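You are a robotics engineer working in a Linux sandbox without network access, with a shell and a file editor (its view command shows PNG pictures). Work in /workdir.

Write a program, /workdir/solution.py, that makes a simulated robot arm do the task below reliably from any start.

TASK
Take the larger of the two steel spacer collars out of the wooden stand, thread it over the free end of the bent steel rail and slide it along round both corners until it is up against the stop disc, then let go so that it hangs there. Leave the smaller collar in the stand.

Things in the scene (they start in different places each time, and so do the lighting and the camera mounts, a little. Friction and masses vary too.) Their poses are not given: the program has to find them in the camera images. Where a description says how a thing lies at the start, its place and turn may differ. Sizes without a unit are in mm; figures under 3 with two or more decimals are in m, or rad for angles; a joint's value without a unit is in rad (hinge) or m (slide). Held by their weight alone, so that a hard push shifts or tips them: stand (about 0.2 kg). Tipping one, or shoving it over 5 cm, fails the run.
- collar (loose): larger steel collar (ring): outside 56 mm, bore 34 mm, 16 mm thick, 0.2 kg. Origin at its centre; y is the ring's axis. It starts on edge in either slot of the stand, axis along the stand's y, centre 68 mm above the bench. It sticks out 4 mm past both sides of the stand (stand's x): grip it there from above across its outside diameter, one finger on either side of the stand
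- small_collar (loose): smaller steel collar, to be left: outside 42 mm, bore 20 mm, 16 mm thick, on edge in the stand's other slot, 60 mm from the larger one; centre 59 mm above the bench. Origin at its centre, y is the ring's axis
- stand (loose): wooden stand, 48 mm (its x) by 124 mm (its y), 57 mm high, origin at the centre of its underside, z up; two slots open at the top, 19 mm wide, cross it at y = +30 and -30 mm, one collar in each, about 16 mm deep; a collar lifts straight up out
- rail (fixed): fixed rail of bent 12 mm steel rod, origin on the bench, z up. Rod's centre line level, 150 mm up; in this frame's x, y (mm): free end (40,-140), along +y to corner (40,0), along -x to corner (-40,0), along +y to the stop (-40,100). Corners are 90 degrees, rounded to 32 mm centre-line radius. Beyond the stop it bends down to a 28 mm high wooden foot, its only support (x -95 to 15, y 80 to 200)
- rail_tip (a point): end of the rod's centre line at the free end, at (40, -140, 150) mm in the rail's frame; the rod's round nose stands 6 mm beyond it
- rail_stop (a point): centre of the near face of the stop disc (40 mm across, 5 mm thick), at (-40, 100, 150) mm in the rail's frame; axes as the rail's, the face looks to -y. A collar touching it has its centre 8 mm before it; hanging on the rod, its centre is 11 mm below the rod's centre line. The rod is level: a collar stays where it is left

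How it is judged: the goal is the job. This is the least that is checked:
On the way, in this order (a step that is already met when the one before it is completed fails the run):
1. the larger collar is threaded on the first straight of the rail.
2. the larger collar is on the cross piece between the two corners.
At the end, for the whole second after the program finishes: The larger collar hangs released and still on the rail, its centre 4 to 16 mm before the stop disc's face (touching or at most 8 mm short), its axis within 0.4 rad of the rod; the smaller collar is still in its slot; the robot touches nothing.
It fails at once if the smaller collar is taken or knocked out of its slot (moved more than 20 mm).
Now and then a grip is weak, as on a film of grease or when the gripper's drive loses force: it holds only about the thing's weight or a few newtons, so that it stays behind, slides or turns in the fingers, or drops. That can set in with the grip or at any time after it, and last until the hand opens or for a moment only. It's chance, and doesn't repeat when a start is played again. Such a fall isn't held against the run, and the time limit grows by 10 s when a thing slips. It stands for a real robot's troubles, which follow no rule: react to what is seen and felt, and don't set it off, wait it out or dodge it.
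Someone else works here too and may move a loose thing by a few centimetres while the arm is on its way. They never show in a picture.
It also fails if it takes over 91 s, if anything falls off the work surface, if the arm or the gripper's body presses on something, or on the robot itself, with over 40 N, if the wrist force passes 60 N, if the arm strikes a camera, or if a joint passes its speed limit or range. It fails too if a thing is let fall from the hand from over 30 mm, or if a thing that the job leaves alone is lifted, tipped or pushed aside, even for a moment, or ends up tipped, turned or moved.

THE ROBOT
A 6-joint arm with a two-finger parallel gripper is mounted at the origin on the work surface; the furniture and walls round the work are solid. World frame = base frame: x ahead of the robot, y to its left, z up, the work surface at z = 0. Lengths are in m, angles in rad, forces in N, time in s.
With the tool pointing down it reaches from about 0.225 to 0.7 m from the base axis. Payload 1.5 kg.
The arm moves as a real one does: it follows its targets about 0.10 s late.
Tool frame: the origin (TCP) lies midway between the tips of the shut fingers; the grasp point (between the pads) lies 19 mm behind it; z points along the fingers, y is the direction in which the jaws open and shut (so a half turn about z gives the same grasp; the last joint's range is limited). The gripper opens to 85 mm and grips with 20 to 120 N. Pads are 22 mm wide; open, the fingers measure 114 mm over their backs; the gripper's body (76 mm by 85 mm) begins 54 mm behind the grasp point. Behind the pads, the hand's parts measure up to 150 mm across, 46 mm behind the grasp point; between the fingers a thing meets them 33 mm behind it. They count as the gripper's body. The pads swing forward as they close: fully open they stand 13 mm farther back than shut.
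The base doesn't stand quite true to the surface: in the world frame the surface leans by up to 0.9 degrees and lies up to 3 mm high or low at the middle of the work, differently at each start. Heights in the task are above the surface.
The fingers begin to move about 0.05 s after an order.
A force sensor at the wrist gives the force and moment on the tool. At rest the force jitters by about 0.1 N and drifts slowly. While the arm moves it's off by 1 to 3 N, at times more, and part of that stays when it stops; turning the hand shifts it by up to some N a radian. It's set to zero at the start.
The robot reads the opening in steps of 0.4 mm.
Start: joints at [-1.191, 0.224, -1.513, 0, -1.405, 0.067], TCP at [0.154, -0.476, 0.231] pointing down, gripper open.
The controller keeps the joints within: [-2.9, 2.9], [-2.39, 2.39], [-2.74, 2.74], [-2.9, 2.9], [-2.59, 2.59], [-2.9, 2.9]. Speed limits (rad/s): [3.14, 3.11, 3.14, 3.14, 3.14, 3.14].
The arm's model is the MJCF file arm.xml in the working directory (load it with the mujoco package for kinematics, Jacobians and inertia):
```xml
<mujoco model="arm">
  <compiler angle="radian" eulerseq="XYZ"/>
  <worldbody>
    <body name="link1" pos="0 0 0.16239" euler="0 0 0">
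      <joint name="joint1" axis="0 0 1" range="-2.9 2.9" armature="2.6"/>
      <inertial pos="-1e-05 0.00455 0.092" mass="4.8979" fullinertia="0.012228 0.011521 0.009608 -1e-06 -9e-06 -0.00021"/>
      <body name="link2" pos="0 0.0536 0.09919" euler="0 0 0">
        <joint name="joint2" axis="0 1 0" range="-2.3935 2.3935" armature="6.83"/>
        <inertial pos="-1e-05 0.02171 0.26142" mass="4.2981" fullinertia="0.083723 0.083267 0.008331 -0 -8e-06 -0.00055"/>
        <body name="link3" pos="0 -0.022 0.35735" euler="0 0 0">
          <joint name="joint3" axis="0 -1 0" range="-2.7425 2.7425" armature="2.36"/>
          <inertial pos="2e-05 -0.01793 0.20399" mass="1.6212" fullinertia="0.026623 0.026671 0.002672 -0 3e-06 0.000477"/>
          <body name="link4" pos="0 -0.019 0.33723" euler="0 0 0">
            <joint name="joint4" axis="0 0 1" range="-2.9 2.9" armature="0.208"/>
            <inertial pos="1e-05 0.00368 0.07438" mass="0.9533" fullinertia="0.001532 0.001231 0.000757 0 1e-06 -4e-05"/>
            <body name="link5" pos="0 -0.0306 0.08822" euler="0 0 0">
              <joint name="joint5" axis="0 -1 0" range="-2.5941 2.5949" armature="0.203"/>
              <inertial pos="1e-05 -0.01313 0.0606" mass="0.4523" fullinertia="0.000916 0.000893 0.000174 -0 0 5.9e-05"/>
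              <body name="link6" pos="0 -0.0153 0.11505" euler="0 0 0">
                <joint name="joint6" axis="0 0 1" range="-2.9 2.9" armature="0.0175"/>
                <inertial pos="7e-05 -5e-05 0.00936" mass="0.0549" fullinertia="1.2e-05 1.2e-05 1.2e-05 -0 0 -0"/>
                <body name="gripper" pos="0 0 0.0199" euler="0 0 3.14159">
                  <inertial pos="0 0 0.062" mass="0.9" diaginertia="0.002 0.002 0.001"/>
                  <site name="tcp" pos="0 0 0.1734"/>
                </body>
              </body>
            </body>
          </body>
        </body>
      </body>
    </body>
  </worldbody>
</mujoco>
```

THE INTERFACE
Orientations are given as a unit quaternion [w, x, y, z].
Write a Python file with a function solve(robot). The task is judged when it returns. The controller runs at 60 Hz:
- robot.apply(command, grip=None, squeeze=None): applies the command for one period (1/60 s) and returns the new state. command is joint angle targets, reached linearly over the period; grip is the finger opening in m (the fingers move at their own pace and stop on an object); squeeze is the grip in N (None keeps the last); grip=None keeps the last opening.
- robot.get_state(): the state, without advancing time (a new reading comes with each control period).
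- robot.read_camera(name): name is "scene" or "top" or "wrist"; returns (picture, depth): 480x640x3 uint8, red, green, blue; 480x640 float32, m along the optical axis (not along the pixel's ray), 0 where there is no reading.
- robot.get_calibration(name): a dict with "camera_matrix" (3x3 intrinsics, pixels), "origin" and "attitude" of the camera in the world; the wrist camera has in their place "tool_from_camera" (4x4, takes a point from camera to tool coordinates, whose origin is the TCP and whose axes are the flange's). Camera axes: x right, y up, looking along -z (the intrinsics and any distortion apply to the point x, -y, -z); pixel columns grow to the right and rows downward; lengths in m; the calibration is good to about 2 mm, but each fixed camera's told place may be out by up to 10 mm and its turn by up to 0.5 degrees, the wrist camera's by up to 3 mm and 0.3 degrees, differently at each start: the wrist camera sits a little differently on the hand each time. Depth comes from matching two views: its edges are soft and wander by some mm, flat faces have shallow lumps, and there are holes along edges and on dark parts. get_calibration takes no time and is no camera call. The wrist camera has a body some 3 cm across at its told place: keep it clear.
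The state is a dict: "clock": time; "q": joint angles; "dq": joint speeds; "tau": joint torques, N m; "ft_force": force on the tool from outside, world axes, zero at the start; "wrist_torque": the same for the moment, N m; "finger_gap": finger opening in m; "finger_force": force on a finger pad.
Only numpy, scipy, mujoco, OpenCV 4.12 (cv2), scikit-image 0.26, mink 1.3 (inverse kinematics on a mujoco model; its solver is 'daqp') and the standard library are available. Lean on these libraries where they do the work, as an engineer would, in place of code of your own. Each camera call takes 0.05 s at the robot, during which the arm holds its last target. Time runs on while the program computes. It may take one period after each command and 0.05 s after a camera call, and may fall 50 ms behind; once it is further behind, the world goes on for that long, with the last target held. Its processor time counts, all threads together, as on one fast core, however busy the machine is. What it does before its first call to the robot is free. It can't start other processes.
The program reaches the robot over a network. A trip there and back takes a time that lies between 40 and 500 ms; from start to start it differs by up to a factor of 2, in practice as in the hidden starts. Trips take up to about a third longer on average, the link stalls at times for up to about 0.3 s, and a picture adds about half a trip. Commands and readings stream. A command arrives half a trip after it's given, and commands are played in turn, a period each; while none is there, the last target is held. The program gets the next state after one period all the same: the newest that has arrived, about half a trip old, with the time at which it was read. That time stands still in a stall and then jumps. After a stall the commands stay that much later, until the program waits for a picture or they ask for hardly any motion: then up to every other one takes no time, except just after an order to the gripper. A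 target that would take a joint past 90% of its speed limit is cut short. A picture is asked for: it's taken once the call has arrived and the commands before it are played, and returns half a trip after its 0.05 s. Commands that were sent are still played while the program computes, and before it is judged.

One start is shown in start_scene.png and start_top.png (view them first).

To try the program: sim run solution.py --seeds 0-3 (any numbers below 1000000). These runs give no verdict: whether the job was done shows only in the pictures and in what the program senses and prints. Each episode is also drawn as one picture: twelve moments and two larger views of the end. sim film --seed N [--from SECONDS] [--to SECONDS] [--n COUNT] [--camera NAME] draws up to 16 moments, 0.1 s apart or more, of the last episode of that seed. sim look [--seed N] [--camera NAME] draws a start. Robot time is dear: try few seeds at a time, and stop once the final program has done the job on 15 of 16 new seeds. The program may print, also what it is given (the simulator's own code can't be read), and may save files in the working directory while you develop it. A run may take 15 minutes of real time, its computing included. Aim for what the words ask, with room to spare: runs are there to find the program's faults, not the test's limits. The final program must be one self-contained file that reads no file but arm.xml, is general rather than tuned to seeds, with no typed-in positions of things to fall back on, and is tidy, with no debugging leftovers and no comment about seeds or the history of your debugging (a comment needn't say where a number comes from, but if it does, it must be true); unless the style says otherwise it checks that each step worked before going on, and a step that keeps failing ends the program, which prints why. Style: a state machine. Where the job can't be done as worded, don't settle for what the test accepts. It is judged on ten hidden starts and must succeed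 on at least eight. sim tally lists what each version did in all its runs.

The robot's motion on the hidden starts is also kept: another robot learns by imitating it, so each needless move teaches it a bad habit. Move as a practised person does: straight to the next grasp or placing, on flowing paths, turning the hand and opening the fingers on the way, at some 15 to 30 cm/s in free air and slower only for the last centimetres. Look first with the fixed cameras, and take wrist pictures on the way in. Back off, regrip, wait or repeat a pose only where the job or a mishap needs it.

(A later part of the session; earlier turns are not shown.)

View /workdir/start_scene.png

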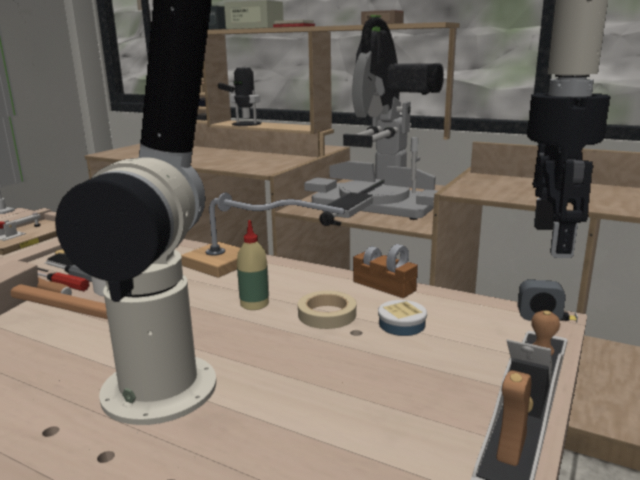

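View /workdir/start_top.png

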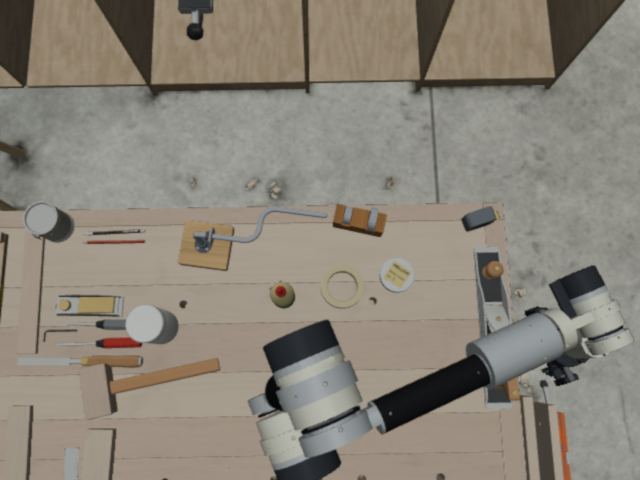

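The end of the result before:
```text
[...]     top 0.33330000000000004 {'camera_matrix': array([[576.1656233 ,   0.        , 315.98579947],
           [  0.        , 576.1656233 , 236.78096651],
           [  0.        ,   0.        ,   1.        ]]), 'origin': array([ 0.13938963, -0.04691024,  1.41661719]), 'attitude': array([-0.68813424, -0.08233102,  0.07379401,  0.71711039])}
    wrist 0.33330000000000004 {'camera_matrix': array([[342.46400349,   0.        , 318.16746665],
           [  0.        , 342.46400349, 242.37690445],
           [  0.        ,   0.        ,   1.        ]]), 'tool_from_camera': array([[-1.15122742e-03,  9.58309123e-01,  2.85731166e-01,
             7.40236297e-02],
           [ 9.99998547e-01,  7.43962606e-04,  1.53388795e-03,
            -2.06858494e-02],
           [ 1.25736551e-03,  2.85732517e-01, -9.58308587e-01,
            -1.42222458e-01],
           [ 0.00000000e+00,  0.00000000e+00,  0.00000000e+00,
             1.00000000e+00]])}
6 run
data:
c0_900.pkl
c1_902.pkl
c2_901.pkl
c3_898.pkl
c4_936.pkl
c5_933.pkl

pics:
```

```bash
cd /workdir; cat > v1.py <<'E'
import numpy as np,pickle,glob,cv2
from scipy.spatial.transform import Rotation as Ro
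def cloud(im,cal):
    rgb,d=im;K=cal['camera_matrix'];v,u=np.mgrid[:480,:640]
    p=np.stack([(u-K[0,2])/K[0,0]*d,-(v-K[1,2])/K[1,1]*d,-d],-1)
    return p@Ro.from_quat(cal['attitude'],scalar_first=True).as_matrix().T+cal['origin']
if __name__=='__main__':
  rows=[];rows2=[]
  for f in sorted(glob.glob('data/c*.pkl')):
    d=pickle.load(open(f,'rb'))
    r=[]
    for n,sl in(('top',np.s_[150:350,130:450]),('scene',np.s_[160:360,150:470])):
        P=cloud(d[n],d[n+'_cal']);z=P[...,2]
        h=cv2.applyColorMap(np.clip((z+.02)/.2*255,0,255).astype('u1'),cv2.COLORMAP_TURBO);h[d[n][1]==0]=0
        r.append(np.hstack([d[n][0][sl][...,::-1],h[sl]]))
    rows.append(cv2.resize(r[0],None,fx=1.5,fy=1.5,interpolation=0));rows2.append(cv2.resize(r[1],None,fx=1.5,fy=1.5,interpolation=0))
  cv2.imwrite('pics/a.png',np.hstack([np.vstack(rows[:3]),np.vstack(rows[3:])]))
  cv2.imwrite('pics/b.png',np.hstack([np.vstack(rows2[:3]),np.vstack(rows2[3:])]))
  cv2.imwrite('pics/c.png',np.hstack([d['wrist'][0][...,::-1],cv2.applyColorMap(np.clip(d['wrist'][1]/.5*255,0,255).astype('u1'),cv2.COLORMAP_TURBO)]))
E
python v1.py
```

View /workdir/pics/a.png

View /workdir/pics/b.png

View /workdir/pics/c.png

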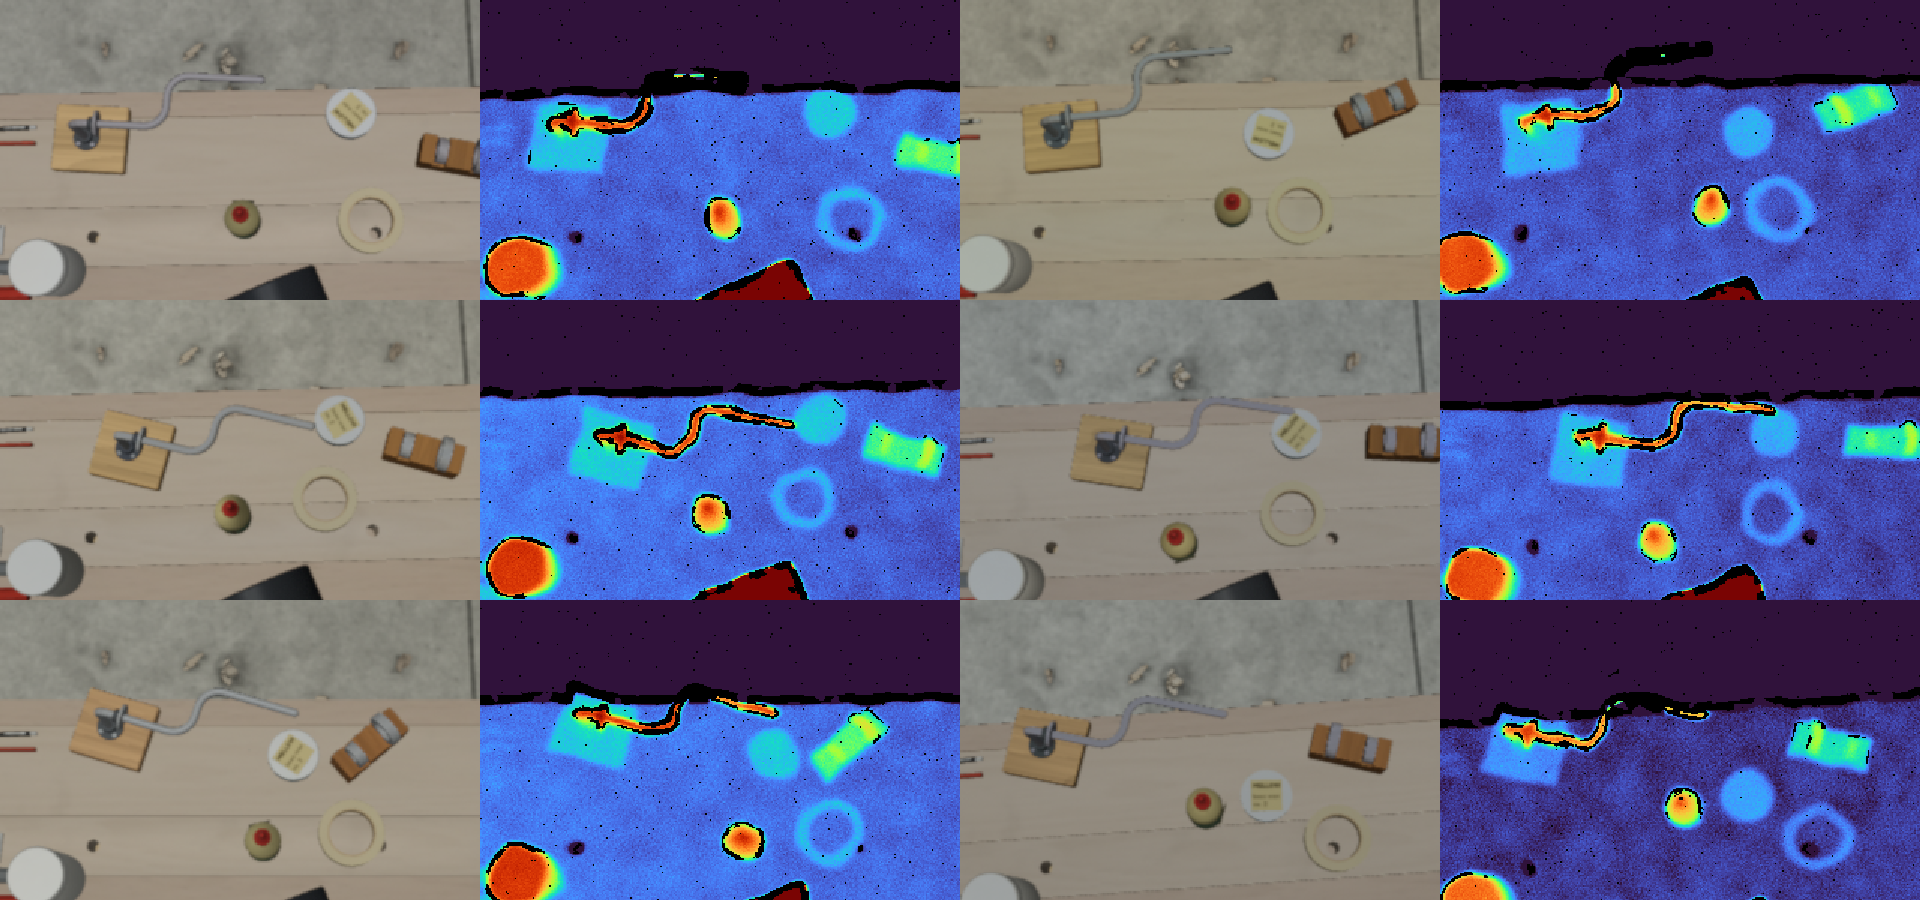

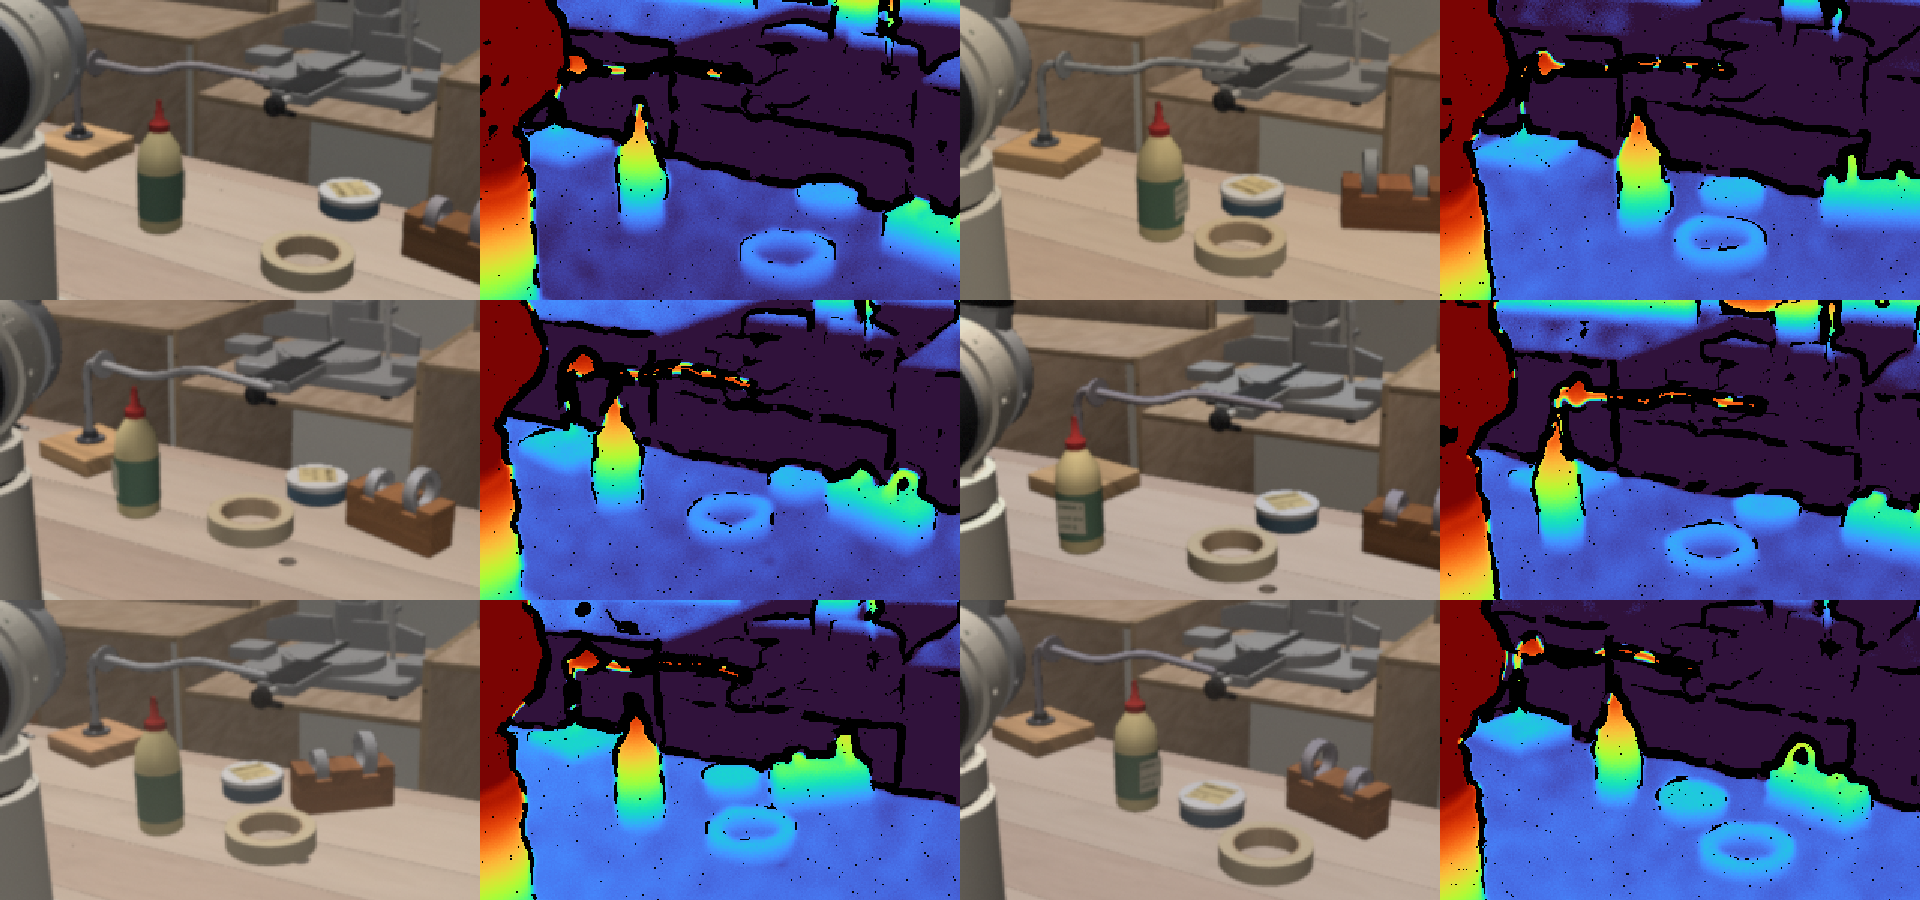

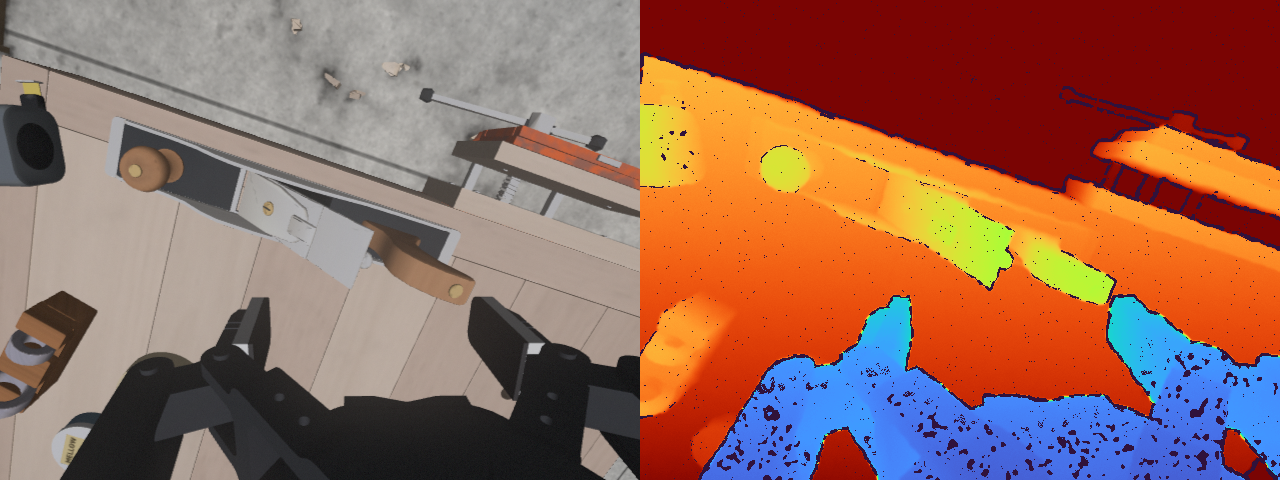

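```bash
cd /workdir; sim look --seed 6 --camera top; ls pics; for s in $(seq 7 25); do sim look --seed $s --camera top >/dev/null; done; ls pics
python - <<'E'
import mujoco,numpy as np
m=mujoco.MjModel.from_xml_path('arm.xml');d=mujoco.MjData(m)
d.qpos[:]=[-1.191, 0.224, -1.513, 0, -1.405, 0.067];mujoco.mj_forward(m,d)
R=d.site_xmat[0].reshape(3,3);print(R,d.site_xpos,np.arctan2(R[1,0],R[0,0]))
E
```

```text
picture: /workdir/pics/look_1.png
a.png
b.png
c.png
look_1.png
a.png
b.png
c.png
look_1.png
look_10.png
look_11.png
look_12.png
look_13.png
look_14.png
look_15.png
look_16.png
look_17.png
look_18.png
look_19.png
look_2.png
look_20.png
look_3.png
look_4.png
look_5.png
look_6.png
look_7.png
look_8.png
look_9.png
[[ 3.07722970e-01 -9.51475985e-01 -1.51016067e-04]
 [-9.51475911e-01 -3.07723006e-01  3.78318961e-04]
 [-4.06432524e-04  2.72707157e-05 -9.99999917e-01]] [[ 0.15400869 -0.47563841  0.231266  ]] -1.2579973519520604
```

```bash
cd /workdir; python - <<'E'
import cv2,numpy as np
I=[cv2.imread(f'pics/look_{i}.png') for i in range(1,21)];print(I[0].shape)
I=[cv2.resize(i,(640,480))[160:340,130:510] for i in I]
cv2.imwrite('pics/a.png',np.vstack([np.hstack(I[i*4:i*4+4]) for i in range(5)]))
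E
```

View /workdir/pics/a.png

```text
(480, 640, 3)
```

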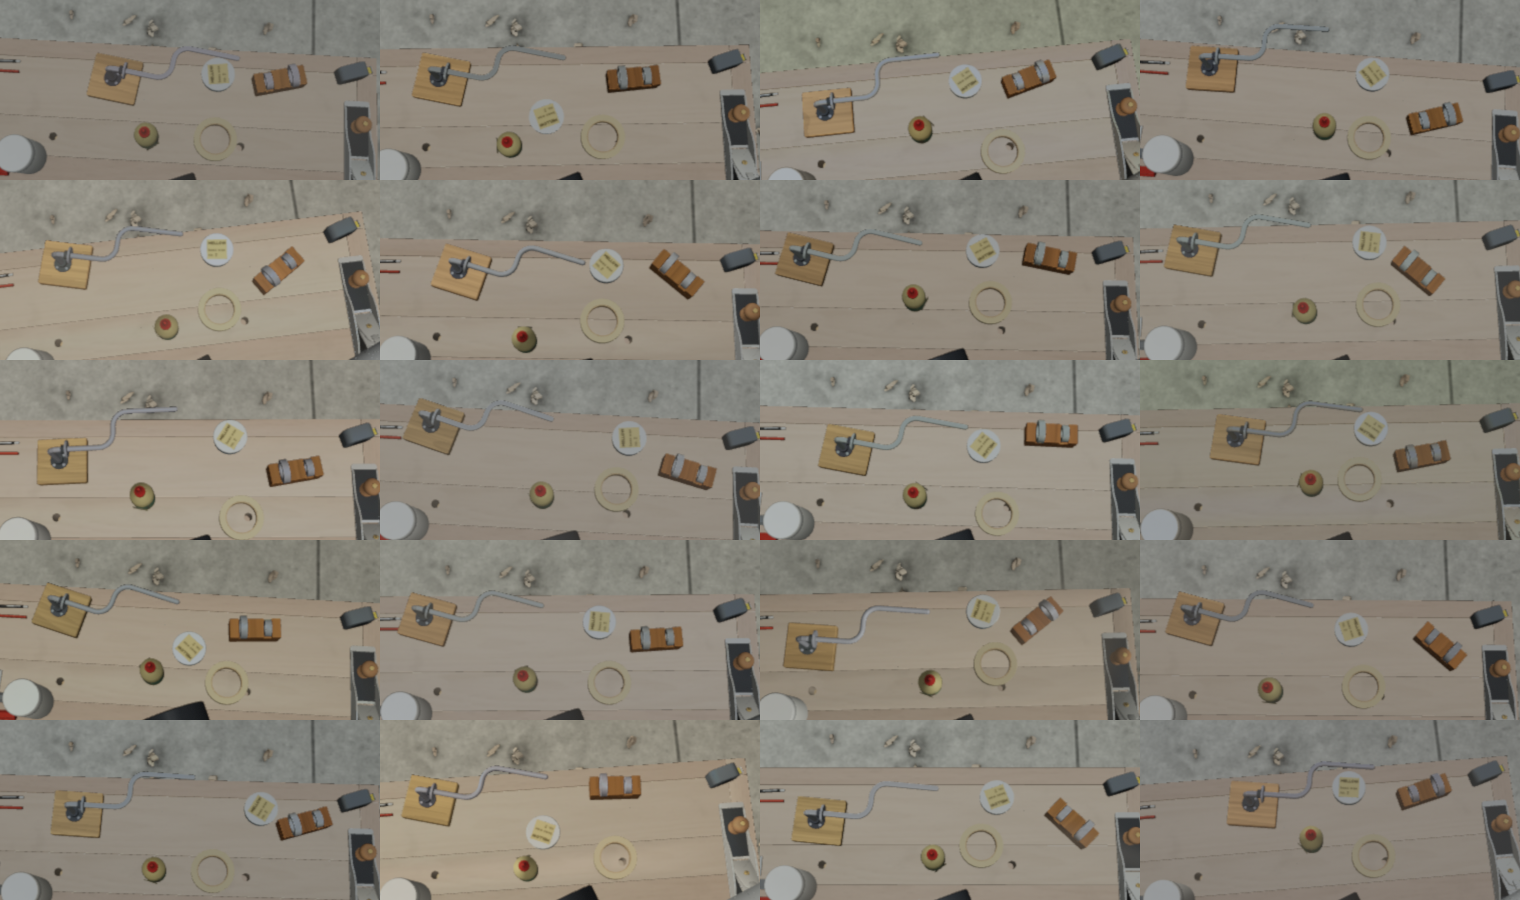

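```bash
cd /workdir; cat > core.py <<'E'
"""Thread the larger collar onto the bent rail and slide it up to the stop disc."""
from dataclasses import dataclass

import cv2
import mink
import mujoco
import numpy as np
from scipy.optimize import least_squares
from scipy.spatial.transform import Rotation

cv2.setNumThreads(1)

# Sizes of the things (m).
COLLAR_R, BORE_R, HALF_THICK, COLLAR_Z = 0.028, 0.017, 0.008, 0.068
SMALL_R, SMALL_BORE_R, SMALL_Z = 0.021, 0.010, 0.059
STAND_HALF, STAND_TOP, SLOT_Y = np.array([0.024, 0.062]), 0.057, 0.030
ROD_R, ROD_Z, BEND_R = 0.006, 0.150, 0.032
RAIL_X, TIP_Y, STOP_Y, DISC_R, DISC_THICK = 0.040, -0.140, 0.100, 0.020, 0.005
FOOT_MID, FOOT_HALF, FOOT_TOP = np.array([-0.040, 0.140]), np.array([0.055, 0.060]), 0.028
HANG = BORE_R - ROD_R

DT = 1 / 60
GRIP_DEPTH = 0.017
WRIST_LIMIT = 2.86
UP = np.array([0.0, 0.0, 1.0])
CELL = 0.004
MAP_LOW, MAP_HIGH = np.array([0.10, -0.60]), np.array([0.76, 0.60])


def rot_z(angle):
    c, s = np.cos(angle), np.sin(angle)
    return np.array([[c, -s, 0], [s, c, 0], [0, 0, 1]])


def wrap(angle, period=2 * np.pi):
    return (angle + period / 2) % period - period / 2


@dataclass
class Frame:
    origin: np.ndarray
    axes: np.ndarray

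    def to_world(self, points):
        return np.asarray(points) @ self.axes.T + self.origin

    def to_local(self, points):
        return (np.asarray(points) - self.origin) @ self.axes

    def shifted(self, step):
        return Frame(self.to_world(step[:3]), self.axes @ rot_z(step[3]))

    @property
    def yaw(self):
        return np.arctan2(self.axes[1, 0], self.axes[0, 0])


def rail_line():
    along = np.linspace(0, 1, 200)[:, None]
    arc = along * np.pi / 2
    inner = RAIL_X - BEND_R
    line = np.vstack([
        [RAIL_X, TIP_Y] + along * [0, -BEND_R - TIP_Y],
        [inner, -BEND_R] + BEND_R * np.hstack([np.cos(arc), np.sin(arc)]),
        [-inner, BEND_R] - BEND_R * np.hstack([np.sin(arc), np.cos(arc)]),
        [-RAIL_X, BEND_R] + along * [0, STOP_Y - BEND_R]])
    run = np.r_[0, np.cumsum(np.linalg.norm(np.diff(line, axis=0), axis=1))]
    s = np.linspace(0, run[-1], 293)
    xy = np.column_stack([np.interp(s, run, column) for column in line.T])
    step = np.gradient(xy, axis=0)
    return s, np.column_stack([xy, np.full(len(s), ROD_Z)]), np.arctan2(-step[:, 0], step[:, 1])


RAIL_S, RAIL_POINTS, RAIL_TURN = rail_line()


def box_distance(excess):
    return np.linalg.norm(np.maximum(excess, 0), axis=1) + np.minimum(excess.max(axis=1), 0)


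def ring_distance(p, outer=COLLAR_R, bore=BORE_R):
    radial = np.hypot(p[:, 0], p[:, 2])
    return box_distance(np.column_stack([np.abs(radial - (outer + bore) / 2) - (outer - bore) / 2,
                                         np.abs(p[:, 1]) - HALF_THICK]))


def stand_distance(p):
    block = box_distance(np.abs(p - [0, 0, STAND_TOP / 2]) - [*STAND_HALF, STAND_TOP / 2])
    slot = np.minimum(0.0095 - np.abs(np.abs(p[:, 1]) - SLOT_Y), p[:, 2] - 0.040)
    return np.minimum.reduce([np.maximum(block, slot),
                              ring_distance(p - [0, SLOT_Y, COLLAR_Z]),
                              ring_distance(p - [0, -SLOT_Y, SMALL_Z], SMALL_R, SMALL_BORE_R)])


def rod_distance(p):
    """Signed distance to the rod; the two halves of the S mirror each other."""
    x, y = p[:, 0], p[:, 1]
    inner = RAIL_X - BEND_R
    def half(x, y, end):
        straight = np.hypot(x - RAIL_X, y - np.clip(y, end, -BEND_R))
        cross = np.hypot(x - np.clip(x, 0, inner), y)
        bend = np.where((x > inner) & (y > -BEND_R), np.abs(np.hypot(x - inner, y + BEND_R) - BEND_R), 1)
        return np.minimum.reduce([straight, cross, bend])
    flat = np.minimum(half(x, y, TIP_Y), half(-x, -y, -STOP_Y - 0.015))
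    return np.hypot(flat, p[:, 2] - ROD_Z) - ROD_R


def rail_distance(p):
    disc = box_distance(np.column_stack([np.hypot(p[:, 0] + RAIL_X, p[:, 2] - ROD_Z) - DISC_R,
                                         np.abs(p[:, 1] - STOP_Y - DISC_THICK / 2) - DISC_THICK / 2]))
    return np.minimum(rod_distance(p), disc)


def thin(points, count):
    return points[::max(1, len(points) // count)]


def unproject(depth, matrix, camera, stride=1):
    v, u = np.mgrid[0:depth.shape[0]:stride, 0:depth.shape[1]:stride]
    d = depth[::stride, ::stride]
    seen = d > 0
    u, v, d = u[seen], v[seen], d[seen]
    return camera.to_world(np.column_stack([(u - matrix[0, 2]) / matrix[0, 0] * d,
                                            (matrix[1, 2] - v) / matrix[1, 1] * d, -d]))


def fit_bench(points):
    near = thin(points[(np.abs(points[:, 2]) < 0.035)], 3000)
    basis = np.column_stack([near[:, :2], np.ones(len(near))])
    plane = np.array([0, 0, np.median(near[:, 2])])
    for band in (0.012, 0.008, 0.005, 0.004):
        flat = np.abs(basis @ plane - near[:, 2]) < band
        plane = np.linalg.lstsq(basis[flat], near[flat, 2], rcond=None)[0]
    normal = np.array([-plane[0], -plane[1], 1])
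    return Frame(plane[2] * UP, Rotation.align_vectors([normal], [UP])[0].as_matrix())


def best_match(points, layers, yaws, reach, low=MAP_LOW, high=MAP_HIGH):
    """layers: (height range, weight function of local xy)."""
    shape = np.ceil((high - low) / CELL).astype(int)
    cells = np.rint((points[:, :2] - low) / CELL).astype(int)
    inside = np.all((cells >= 0) & (cells < shape), axis=1)
    height = np.zeros(shape, np.float32)
    np.maximum.at(height, tuple(cells[inside].T), points[inside, 2].astype(np.float32))
    masks = [((height > lo) & (height < hi)).astype(np.float32) for (lo, hi), _ in layers]
    n = int(reach / CELL)
    grid = np.mgrid[-n:n + 1, -n:n + 1].reshape(2, -1).T * CELL
    best = (-np.inf, None)
    for yaw in yaws:
        local = grid @ rot_z(yaw)[:2, :2]
        score = sum(cv2.filter2D(mask, -1, weight(local).reshape(2 * n + 1, -1).astype(np.float32),
                                 borderType=cv2.BORDER_CONSTANT)
                    for mask, (_, weight) in zip(masks, layers))
        cell = np.unravel_index(score.argmax(), score.shape)
        if score[cell] > best[0]:
            best = (score[cell], Frame(np.r_[low + np.array(cell) * CELL, 0], rot_z(yaw)))
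    return best


def outline(half):
    def weight(xy):
        excess = (np.abs(xy) - half).max(axis=1)
        inner, rim = excess < 0, (excess > 0.003) & (excess < 0.020)
        return inner / inner.sum() - rim / rim.sum()
    return weight


def on_bench(bench, frame):
    return Frame(bench.to_world(frame.origin), bench.axes @ frame.axes)


def refine(frame, points, distance, noise, gates, prior=(0.02, 0.02, 0.02, 0.3)):
    for gate in gates:
        near = thin(points[np.abs(distance(frame.to_local(points))) < gate], 700)
        if len(near) < 20:
            return frame, 0
        fit = least_squares(
            lambda x: np.r_[distance(frame.shifted(x).to_local(near)) / noise, x / prior],
            np.zeros(4), loss="soft_l1", x_scale=[1, 1, 1, 15], max_nfev=12, ftol=1e-3)
        frame = frame.shifted(fit.x)
    return frame, int(np.sum(np.abs(distance(frame.to_local(points))) < 2 * noise))


def spot_stand(points, bench, around=None):
    local = bench.to_local(points)
    area = (MAP_LOW, MAP_HIGH) if around is None else (around[:2] - 0.17, around[:2] + 0.17)
    score, stand = best_match(local, [((0.043, 0.110), outline(STAND_HALF))],
                              np.radians(np.arange(0, 180, 7.5)), 0.095, *area)
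    p = stand.to_local(local)
    p = p[(np.abs(p[:, 0]) < 0.014) & (p[:, 2] > 0.043) & (p[:, 2] < 0.110)]
    tops = [p[np.abs(p[:, 1] - y) < 0.012, 2] for y in (SLOT_Y, -SLOT_Y)]
    tops = [np.percentile(top, 80) if len(top) else 0 for top in tops]
    if tops[1] > tops[0]:
        stand = stand.shifted([0, 0, 0, np.pi])
    return score, on_bench(bench, stand), tops


def spot_rail(points, bench):
    local = bench.to_local(points)
    def rod(xy):
        p = np.column_stack([xy + FOOT_MID, np.full(len(xy), ROD_Z)])
        on = rail_distance(p) < 0.003
        return on / on.sum()
    score, foot = best_match(local, [((0.015, 0.045), outline(FOOT_HALF)), ((0.110, 0.185), rod)],
                             np.radians(np.arange(-60, 61, 4)), 0.19)
    rail = foot.shifted([*-FOOT_MID, 0, 0])
    high = local[(local[:, 2] > 0.120) & (local[:, 2] < 0.175)]
    high[:, 2] = ROD_Z
    rail, count = refine(rail, high, lambda p: rod_distance(p) + ROD_R, 0.004, (0.020, 0.012), prior=(.01,.01,1e-5,.1))
    return score, on_bench(bench, rail), count
E
cat > v2.py <<'E'
from core import *
import pickle,glob,time
out=[]
for f in sorted(glob.glob('data/c*.pkl')):
    d=pickle.load(open(f,'rb'));c=d['top_cal'];K=c['camera_matrix']
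    cam=Frame(c['origin'],Rotation.from_quat(c['attitude'],scalar_first=True).as_matrix())
    t=time.process_time()
    P=unproject(d['top'][1],K,cam);P=P[np.all((P[:,:2]>MAP_LOW)&(P[:,:2]<MAP_HIGH),1)&(P[:,2]>-.05)];b=fit_bench(P);t1=time.process_time()
    s,st,tops=spot_stand(P,b);t2=time.process_time();r,ra,n=spot_rail(P,b);t3=time.process_time()
    print(np.round([t1-t,t2-t1,t3-t2],3),s,st.origin.round(3),np.degrees(st.yaw).round(),np.round(tops,3),r,ra.origin.round(3),np.degrees(ra.yaw).round(1),n,b.axes[:,2].round(3))
    im=cv2.resize(d['top'][0][...,::-1],None,fx=3,fy=3,interpolation=cv2.INTER_CUBIC)
    for p in np.vstack([ra.to_world(RAIL_POINTS[::8]),st.to_world([[0,.03,.096]]+[[a*.024,b_*.062,.057] for a in(-1,1) for b_ in(-1,1)])]):
        q=cam.to_local(p);cv2.circle(im,(int((K[0,2]-K[0,0]*q[0]/q[2])*3+1.5),int((K[1,2]+K[0,0]*q[1]/q[2])*3+1.5)),2,(0,0,255),-1)
    out.append(im[500:900,450:1400])
cv2.imwrite('pics/a.png',np.hstack([np.vstack(out[:3]),np.vstack(out[3:])]))
E
python v2.py
```

View /workdir/pics/a.png

```text
[0.15  0.294 0.3  ] 0.9194288 [ 0.392 -0.32   0.005] 173.0 [0.087 0.072] 1.030543 [0.464 0.14  0.005] -5.4 247 [-0.01   0.002  1.   ]
[0.147 0.317 0.343] 0.93046516 [ 0.404 -0.26   0.002] 165.0 [0.086 0.072] 1.2547358 [0.429 0.072 0.007] -14.8 399 [-0.006 -0.014  1.   ]
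[0.108 0.361 0.352] 0.90945476 [ 0.436 -0.16   0.005] -143.0 [0.073 0.089] 0.9746734 [0.469 0.108 0.007] -17.0 290 [ 0.004 -0.009  1.   ]
[0.125 0.336 0.343] 0.8857294 [ 0.456 -0.248 -0.006] 15.0 [0.089 0.075] 1.0273128 [ 0.471  0.129 -0.004] 2.9 240 [ 0.014 -0.006  1.   ]
[0.114 0.307 0.286] 0.9209352 [ 0.42  -0.304 -0.006] -180.0 [0.073 0.088] 1.1833119 [ 0.445  0.034 -0.002] -10.3 360 [ 0.001 -0.014  1.   ]
[0.106 0.323 0.296] 0.9024421 [ 0.42  -0.212 -0.01 ] -15.0 [0.073 0.09 ] 1.0590446 [ 0.468  0.138 -0.011] -15.5 276 [0.013 0.001 1.   ]
```

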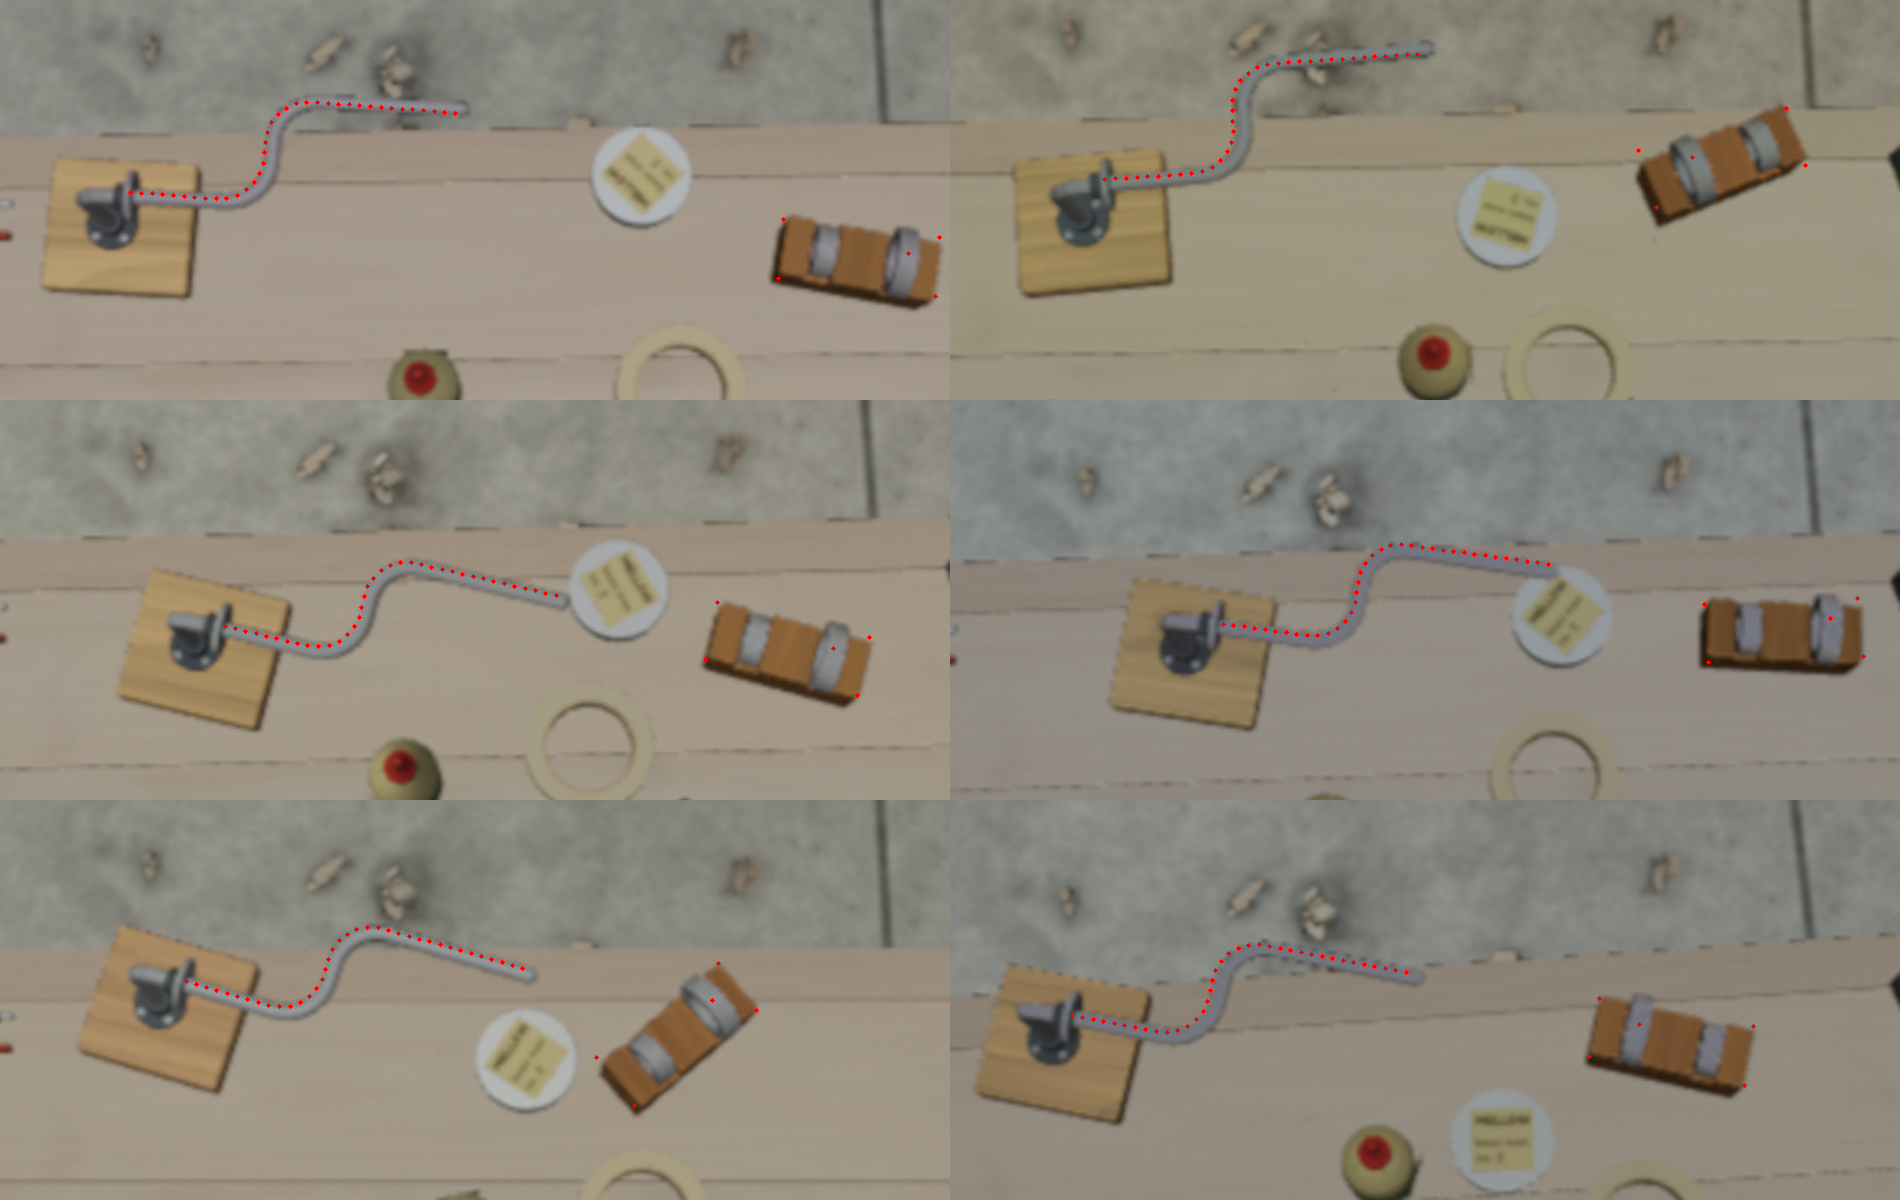

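```bash
cd /workdir; cat > arm_part.py <<'E'


def hand_axes(yaw, pitch=0.0):
    return rot_z(yaw) @ Rotation.from_rotvec([0, pitch, 0]).as_matrix() @ np.diag([1.0, -1, -1])


class Arm:
    def __init__(self, robot):
        self.model = mujoco.MjModel.from_xml_path("arm.xml")
        self.ik = mink.Configuration(self.model)
        self.fk = mink.Configuration(self.model)
        self.task = mink.FrameTask("tcp", "site", position_cost=1.0, orientation_cost=0.3)
        self.robot = robot
        self.state = robot.get_state()
        self.command = np.array(self.state["q"])
        self.ik.update(self.command)
        hand = self.hand()
        self.pose = np.r_[hand.origin, hand.yaw, 0.0]

    def hand(self):
        self.fk.update(np.array(self.state["q"]))
        site = self.fk.data.site("tcp")
        axes = site.xmat.reshape(3, 3).copy()
        return Frame(site.xpos - GRIP_DEPTH * axes[:, 2], axes)

    def step(self, pose, **grip):
        axes = hand_axes(*pose[3:])
        self.task.set_target(mink.SE3.from_rotation_and_translation(
            mink.SO3.from_matrix(axes), pose[:3] + GRIP_DEPTH * axes[:, 2]))
        for _ in range(2):
            self.ik.integrate_inplace(mink.solve_ik(self.ik, [self.task], 1.0, "daqp", 1e-8, limits=[]), 1.0)
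        self.command = self.ik.q.copy()
        self.command[5] = np.clip(self.command[5], -WRIST_LIMIT, WRIST_LIMIT)
        self.pose = np.array(pose)
        self.state = self.robot.apply(self.command, **grip)

    def move(self, legs, blend=0.4, **grip):
        poses = np.array([self.pose] + [pose for pose, _ in legs])
        steps = np.diff(poses, axis=0)
        spans = np.maximum(np.linalg.norm(steps[:, :3], axis=1) / [speed for _, speed in legs],
                           np.abs(steps[:, 3:]).max(axis=1) / 1.7)
        times = np.r_[0, np.cumsum(spans + 1e-6)]
        window = np.hanning(int(blend / DT) + 2)[1:-1]
        ticks = np.arange(-len(window) + 2, times[-1] / DT + len(window)) * DT
        path = np.column_stack([np.convolve(np.interp(ticks, times, column), window / window.sum(), "valid") for column in poses.T])
        for pose in path:
            self.step(pose, **grip); grip = {}

    def hold(self, seconds, **grip):
        for _ in range(int(seconds / DT)):
            self.state = self.robot.apply(self.command, **grip); grip = {}

    def look(self):
        self.hold(0.15)
        _, depth = self.robot.read_camera("wrist")
        self.state = self.robot.get_state()
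        c = self.robot.get_calibration("wrist"); hand = self.hand(); T = c["tool_from_camera"]
        cam = Frame(hand.to_world(T[:3, 3] + GRIP_DEPTH * UP), hand.axes @ T[:3, :3])
        return unproject(depth, c["camera_matrix"], cam, 2), hand


def solve(robot):
    arm = Arm(robot)
    _, depth = robot.read_camera("top"); c = robot.get_calibration("top")
    P = unproject(depth, c["camera_matrix"], Frame(c['origin'],Rotation.from_quat(c['attitude'],scalar_first=True).as_matrix()))
    P=P[np.all((P[:,:2]>MAP_LOW)&(P[:,:2]<MAP_HIGH),1)&(P[:,2]>-.05)];b=fit_bench(P)
    _,st,_=spot_stand(P,b);_,rail,_=spot_rail(P,b)
    c0=st.to_world([0,SLOT_Y,COLLAR_Z]); yaw=wrap(st.yaw,np.pi)+np.pi/2
    arm.move([(np.r_[c0+[-.02,-.03,.12],yaw,0],.28),(np.r_[c0+[0,0,.062],yaw,0],.15)],.6)
    P,hand=arm.look()
    L=hand.to_local(P); P=P[(P[:,2]>-.04)&(L[:,2]>.022)]
    b=fit_bench(P);s,st2,tops=spot_stand(P,b,c0)
    st2,n=refine(st2,P[b.to_local(P)[:,2]>.03],stand_distance,.001,(.008,.004))
    c1=st2.to_world([0,SLOT_Y,COLLAR_Z]); yaw=wrap(st2.yaw,np.pi)+np.pi/2
    print('stand',s,tops,n,c0,c1,st.yaw,st2.yaw,b.origin,b.axes[:,2])
    arm.move([(np.r_[c1+[0,0,.045],yaw,0],.12),(np.r_[c1,yaw,0],.1)])
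    arm.hold(1.2,grip=.045,squeeze=50)
    yr=rail.yaw+np.pi/2
    arm.move([(np.r_[c1+[0,0,.06],yaw,0],.15),(np.r_[rail.to_world([RAIL_X,TIP_Y-.045,ROD_Z+.005]),yr,0],.25)])
    P,hand=arm.look()
    L=hand.to_local(P); Q=P[(L[:,0]>.02)&(np.abs(L[:,2])<.03)]
    r2,n=refine(rail,Q,rail_distance,.001,(.03,.008,.004),prior=(.02,.02,.02,.01))
    print('rail',n,rail.origin,r2.origin,rail.yaw,r2.yaw)
    if n<100: return
    legs=[(np.r_[r2.to_world([RAIL_X,TIP_Y-.025,ROD_Z]),r2.yaw+np.pi/2,0],.08)]
    legs+=[(np.r_[r2.to_world(p),r2.yaw+np.pi/2+t,0],.05) for p,t in zip(RAIL_POINTS[:-35],RAIL_TURN)]
    arm.move(legs)
    arm.look()
    arm.hold(.3)
E
cat > rec.py <<'E'


import pickle as _pk, os as _os, time as _tm
class _Rec:
    def __init__(s,r): s.r=r; s.log=[]; s.pics=[]; s.g=None
    def apply(s,c,grip=None,squeeze=None):
        st=s.r.apply(c,grip=grip,squeeze=squeeze); s.log.append((np.array(c),grip,st)); return st
    def get_state(s): return s.r.get_state()
    def get_calibration(s,n): return s.r.get_calibration(n)
    def read_camera(s,n):
        p=s.r.read_camera(n); s.pics.append(dict(name=n,rgb=p[0],depth=p[1],cal=s.r.get_calibration(n),state=s.r.get_state(),i=len(s.log))); return p
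_solve=solve
def solve(robot):
    r=_Rec(robot)
    try: _solve(r)
    finally:
        o=r.pics[0]['cal']['origin']; f='data/r_%d_%d.pkl'%(abs(o[0]*1e5),_tm.time()%100000)
        _pk.dump((r.log,r.pics),open(f,'wb')); print(f)
E
cat core.py arm_part.py rec.py > t1.py; sim run t1.py --seeds 0-2
```

```text
seed 0: ran (17.32 s, 0.27 s of it while the program computed)
  peaks (forces smoothed over 0.04 s; joint_speed as a share of its limit): {'wrist_N': 3.62, 'joint_speed': 0.64}
  printed:
    stand 0.8967354 [np.float64(0.07582320571560616), np.float64(0.09406445105132138)] 3702 [ 0.45737189 -0.18581453  0.07287039] [ 0.45261975 -0.18520918  0.06942251] -2.356213440681302 -2.459995230854445 [0.        0.        0.0048197] [ 0.00539138 -0.00317307  0.99998043]
    rail 1776 [0.46954013 0.10807597 0.00749128] [0.46176174 0.1045557  0.00319388] -0.30415627679882956 -0.3081743144300303
    data/r_16717_14778.pkl
seed 1: ran (17.37 s, 0.35 s of it while the program computed)
  peaks (forces smoothed over 0.04 s; joint_speed as a share of its limit): {'wrist_N': 6.83, 'joint_speed': 0.52}
  printed:
    stand 0.8567013 [np.float64(0.09373849620558186), np.float64(0.07529120303635155)] 3040 [ 0.44152773 -0.22062243  0.06230593] [ 0.44987783 -0.23605624  0.06740627] 0.39276761669228594 0.3710095770247604 [0.         0.         0.00670523] [0.01630127 0.00342543 0.99986126]
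    rail 2107 [ 0.47303466  0.12784857 -0.00435366] [ 0.47720368  0.11052525 -0.0023832 ] 0.05668262807527475 0.06928696180357553
    data/r_17892_14780.pkl
seed 2: ran (16.38 s, 0.28 s of it while the program computed)
  peaks (forces smoothed over 0.04 s; joint_speed as a share of its limit): {'wrist_N': 26.12, 'joint_speed': 0.52}
  printed:
    stand 0.85178685 [np.float64(0.09450412929181287), np.float64(0.07616114764450906)] 3439 [ 0.39594964 -0.28989884  0.06996476] [ 0.38731965 -0.29652042  0.06263   ] 2.8797892055054115 2.8157252117107525 [-0.         -0.         -0.00282528] [-0.00128433 -0.00971037  0.99995203]
    rail 1382 [0.43005412 0.07074253 0.00707249] [0.41731205 0.05732093 0.00962506] -0.2543566192012689 -0.2779818487162751
    data/r_14766_14780.pkl
seed 0 drawn, picture: /workdir/pics/film_9_0.png
seed 1 drawn, picture: /workdir/pics/film_9_1.png
seed 2 drawn, picture: /workdir/pics/film_9_2.png
3 run
```

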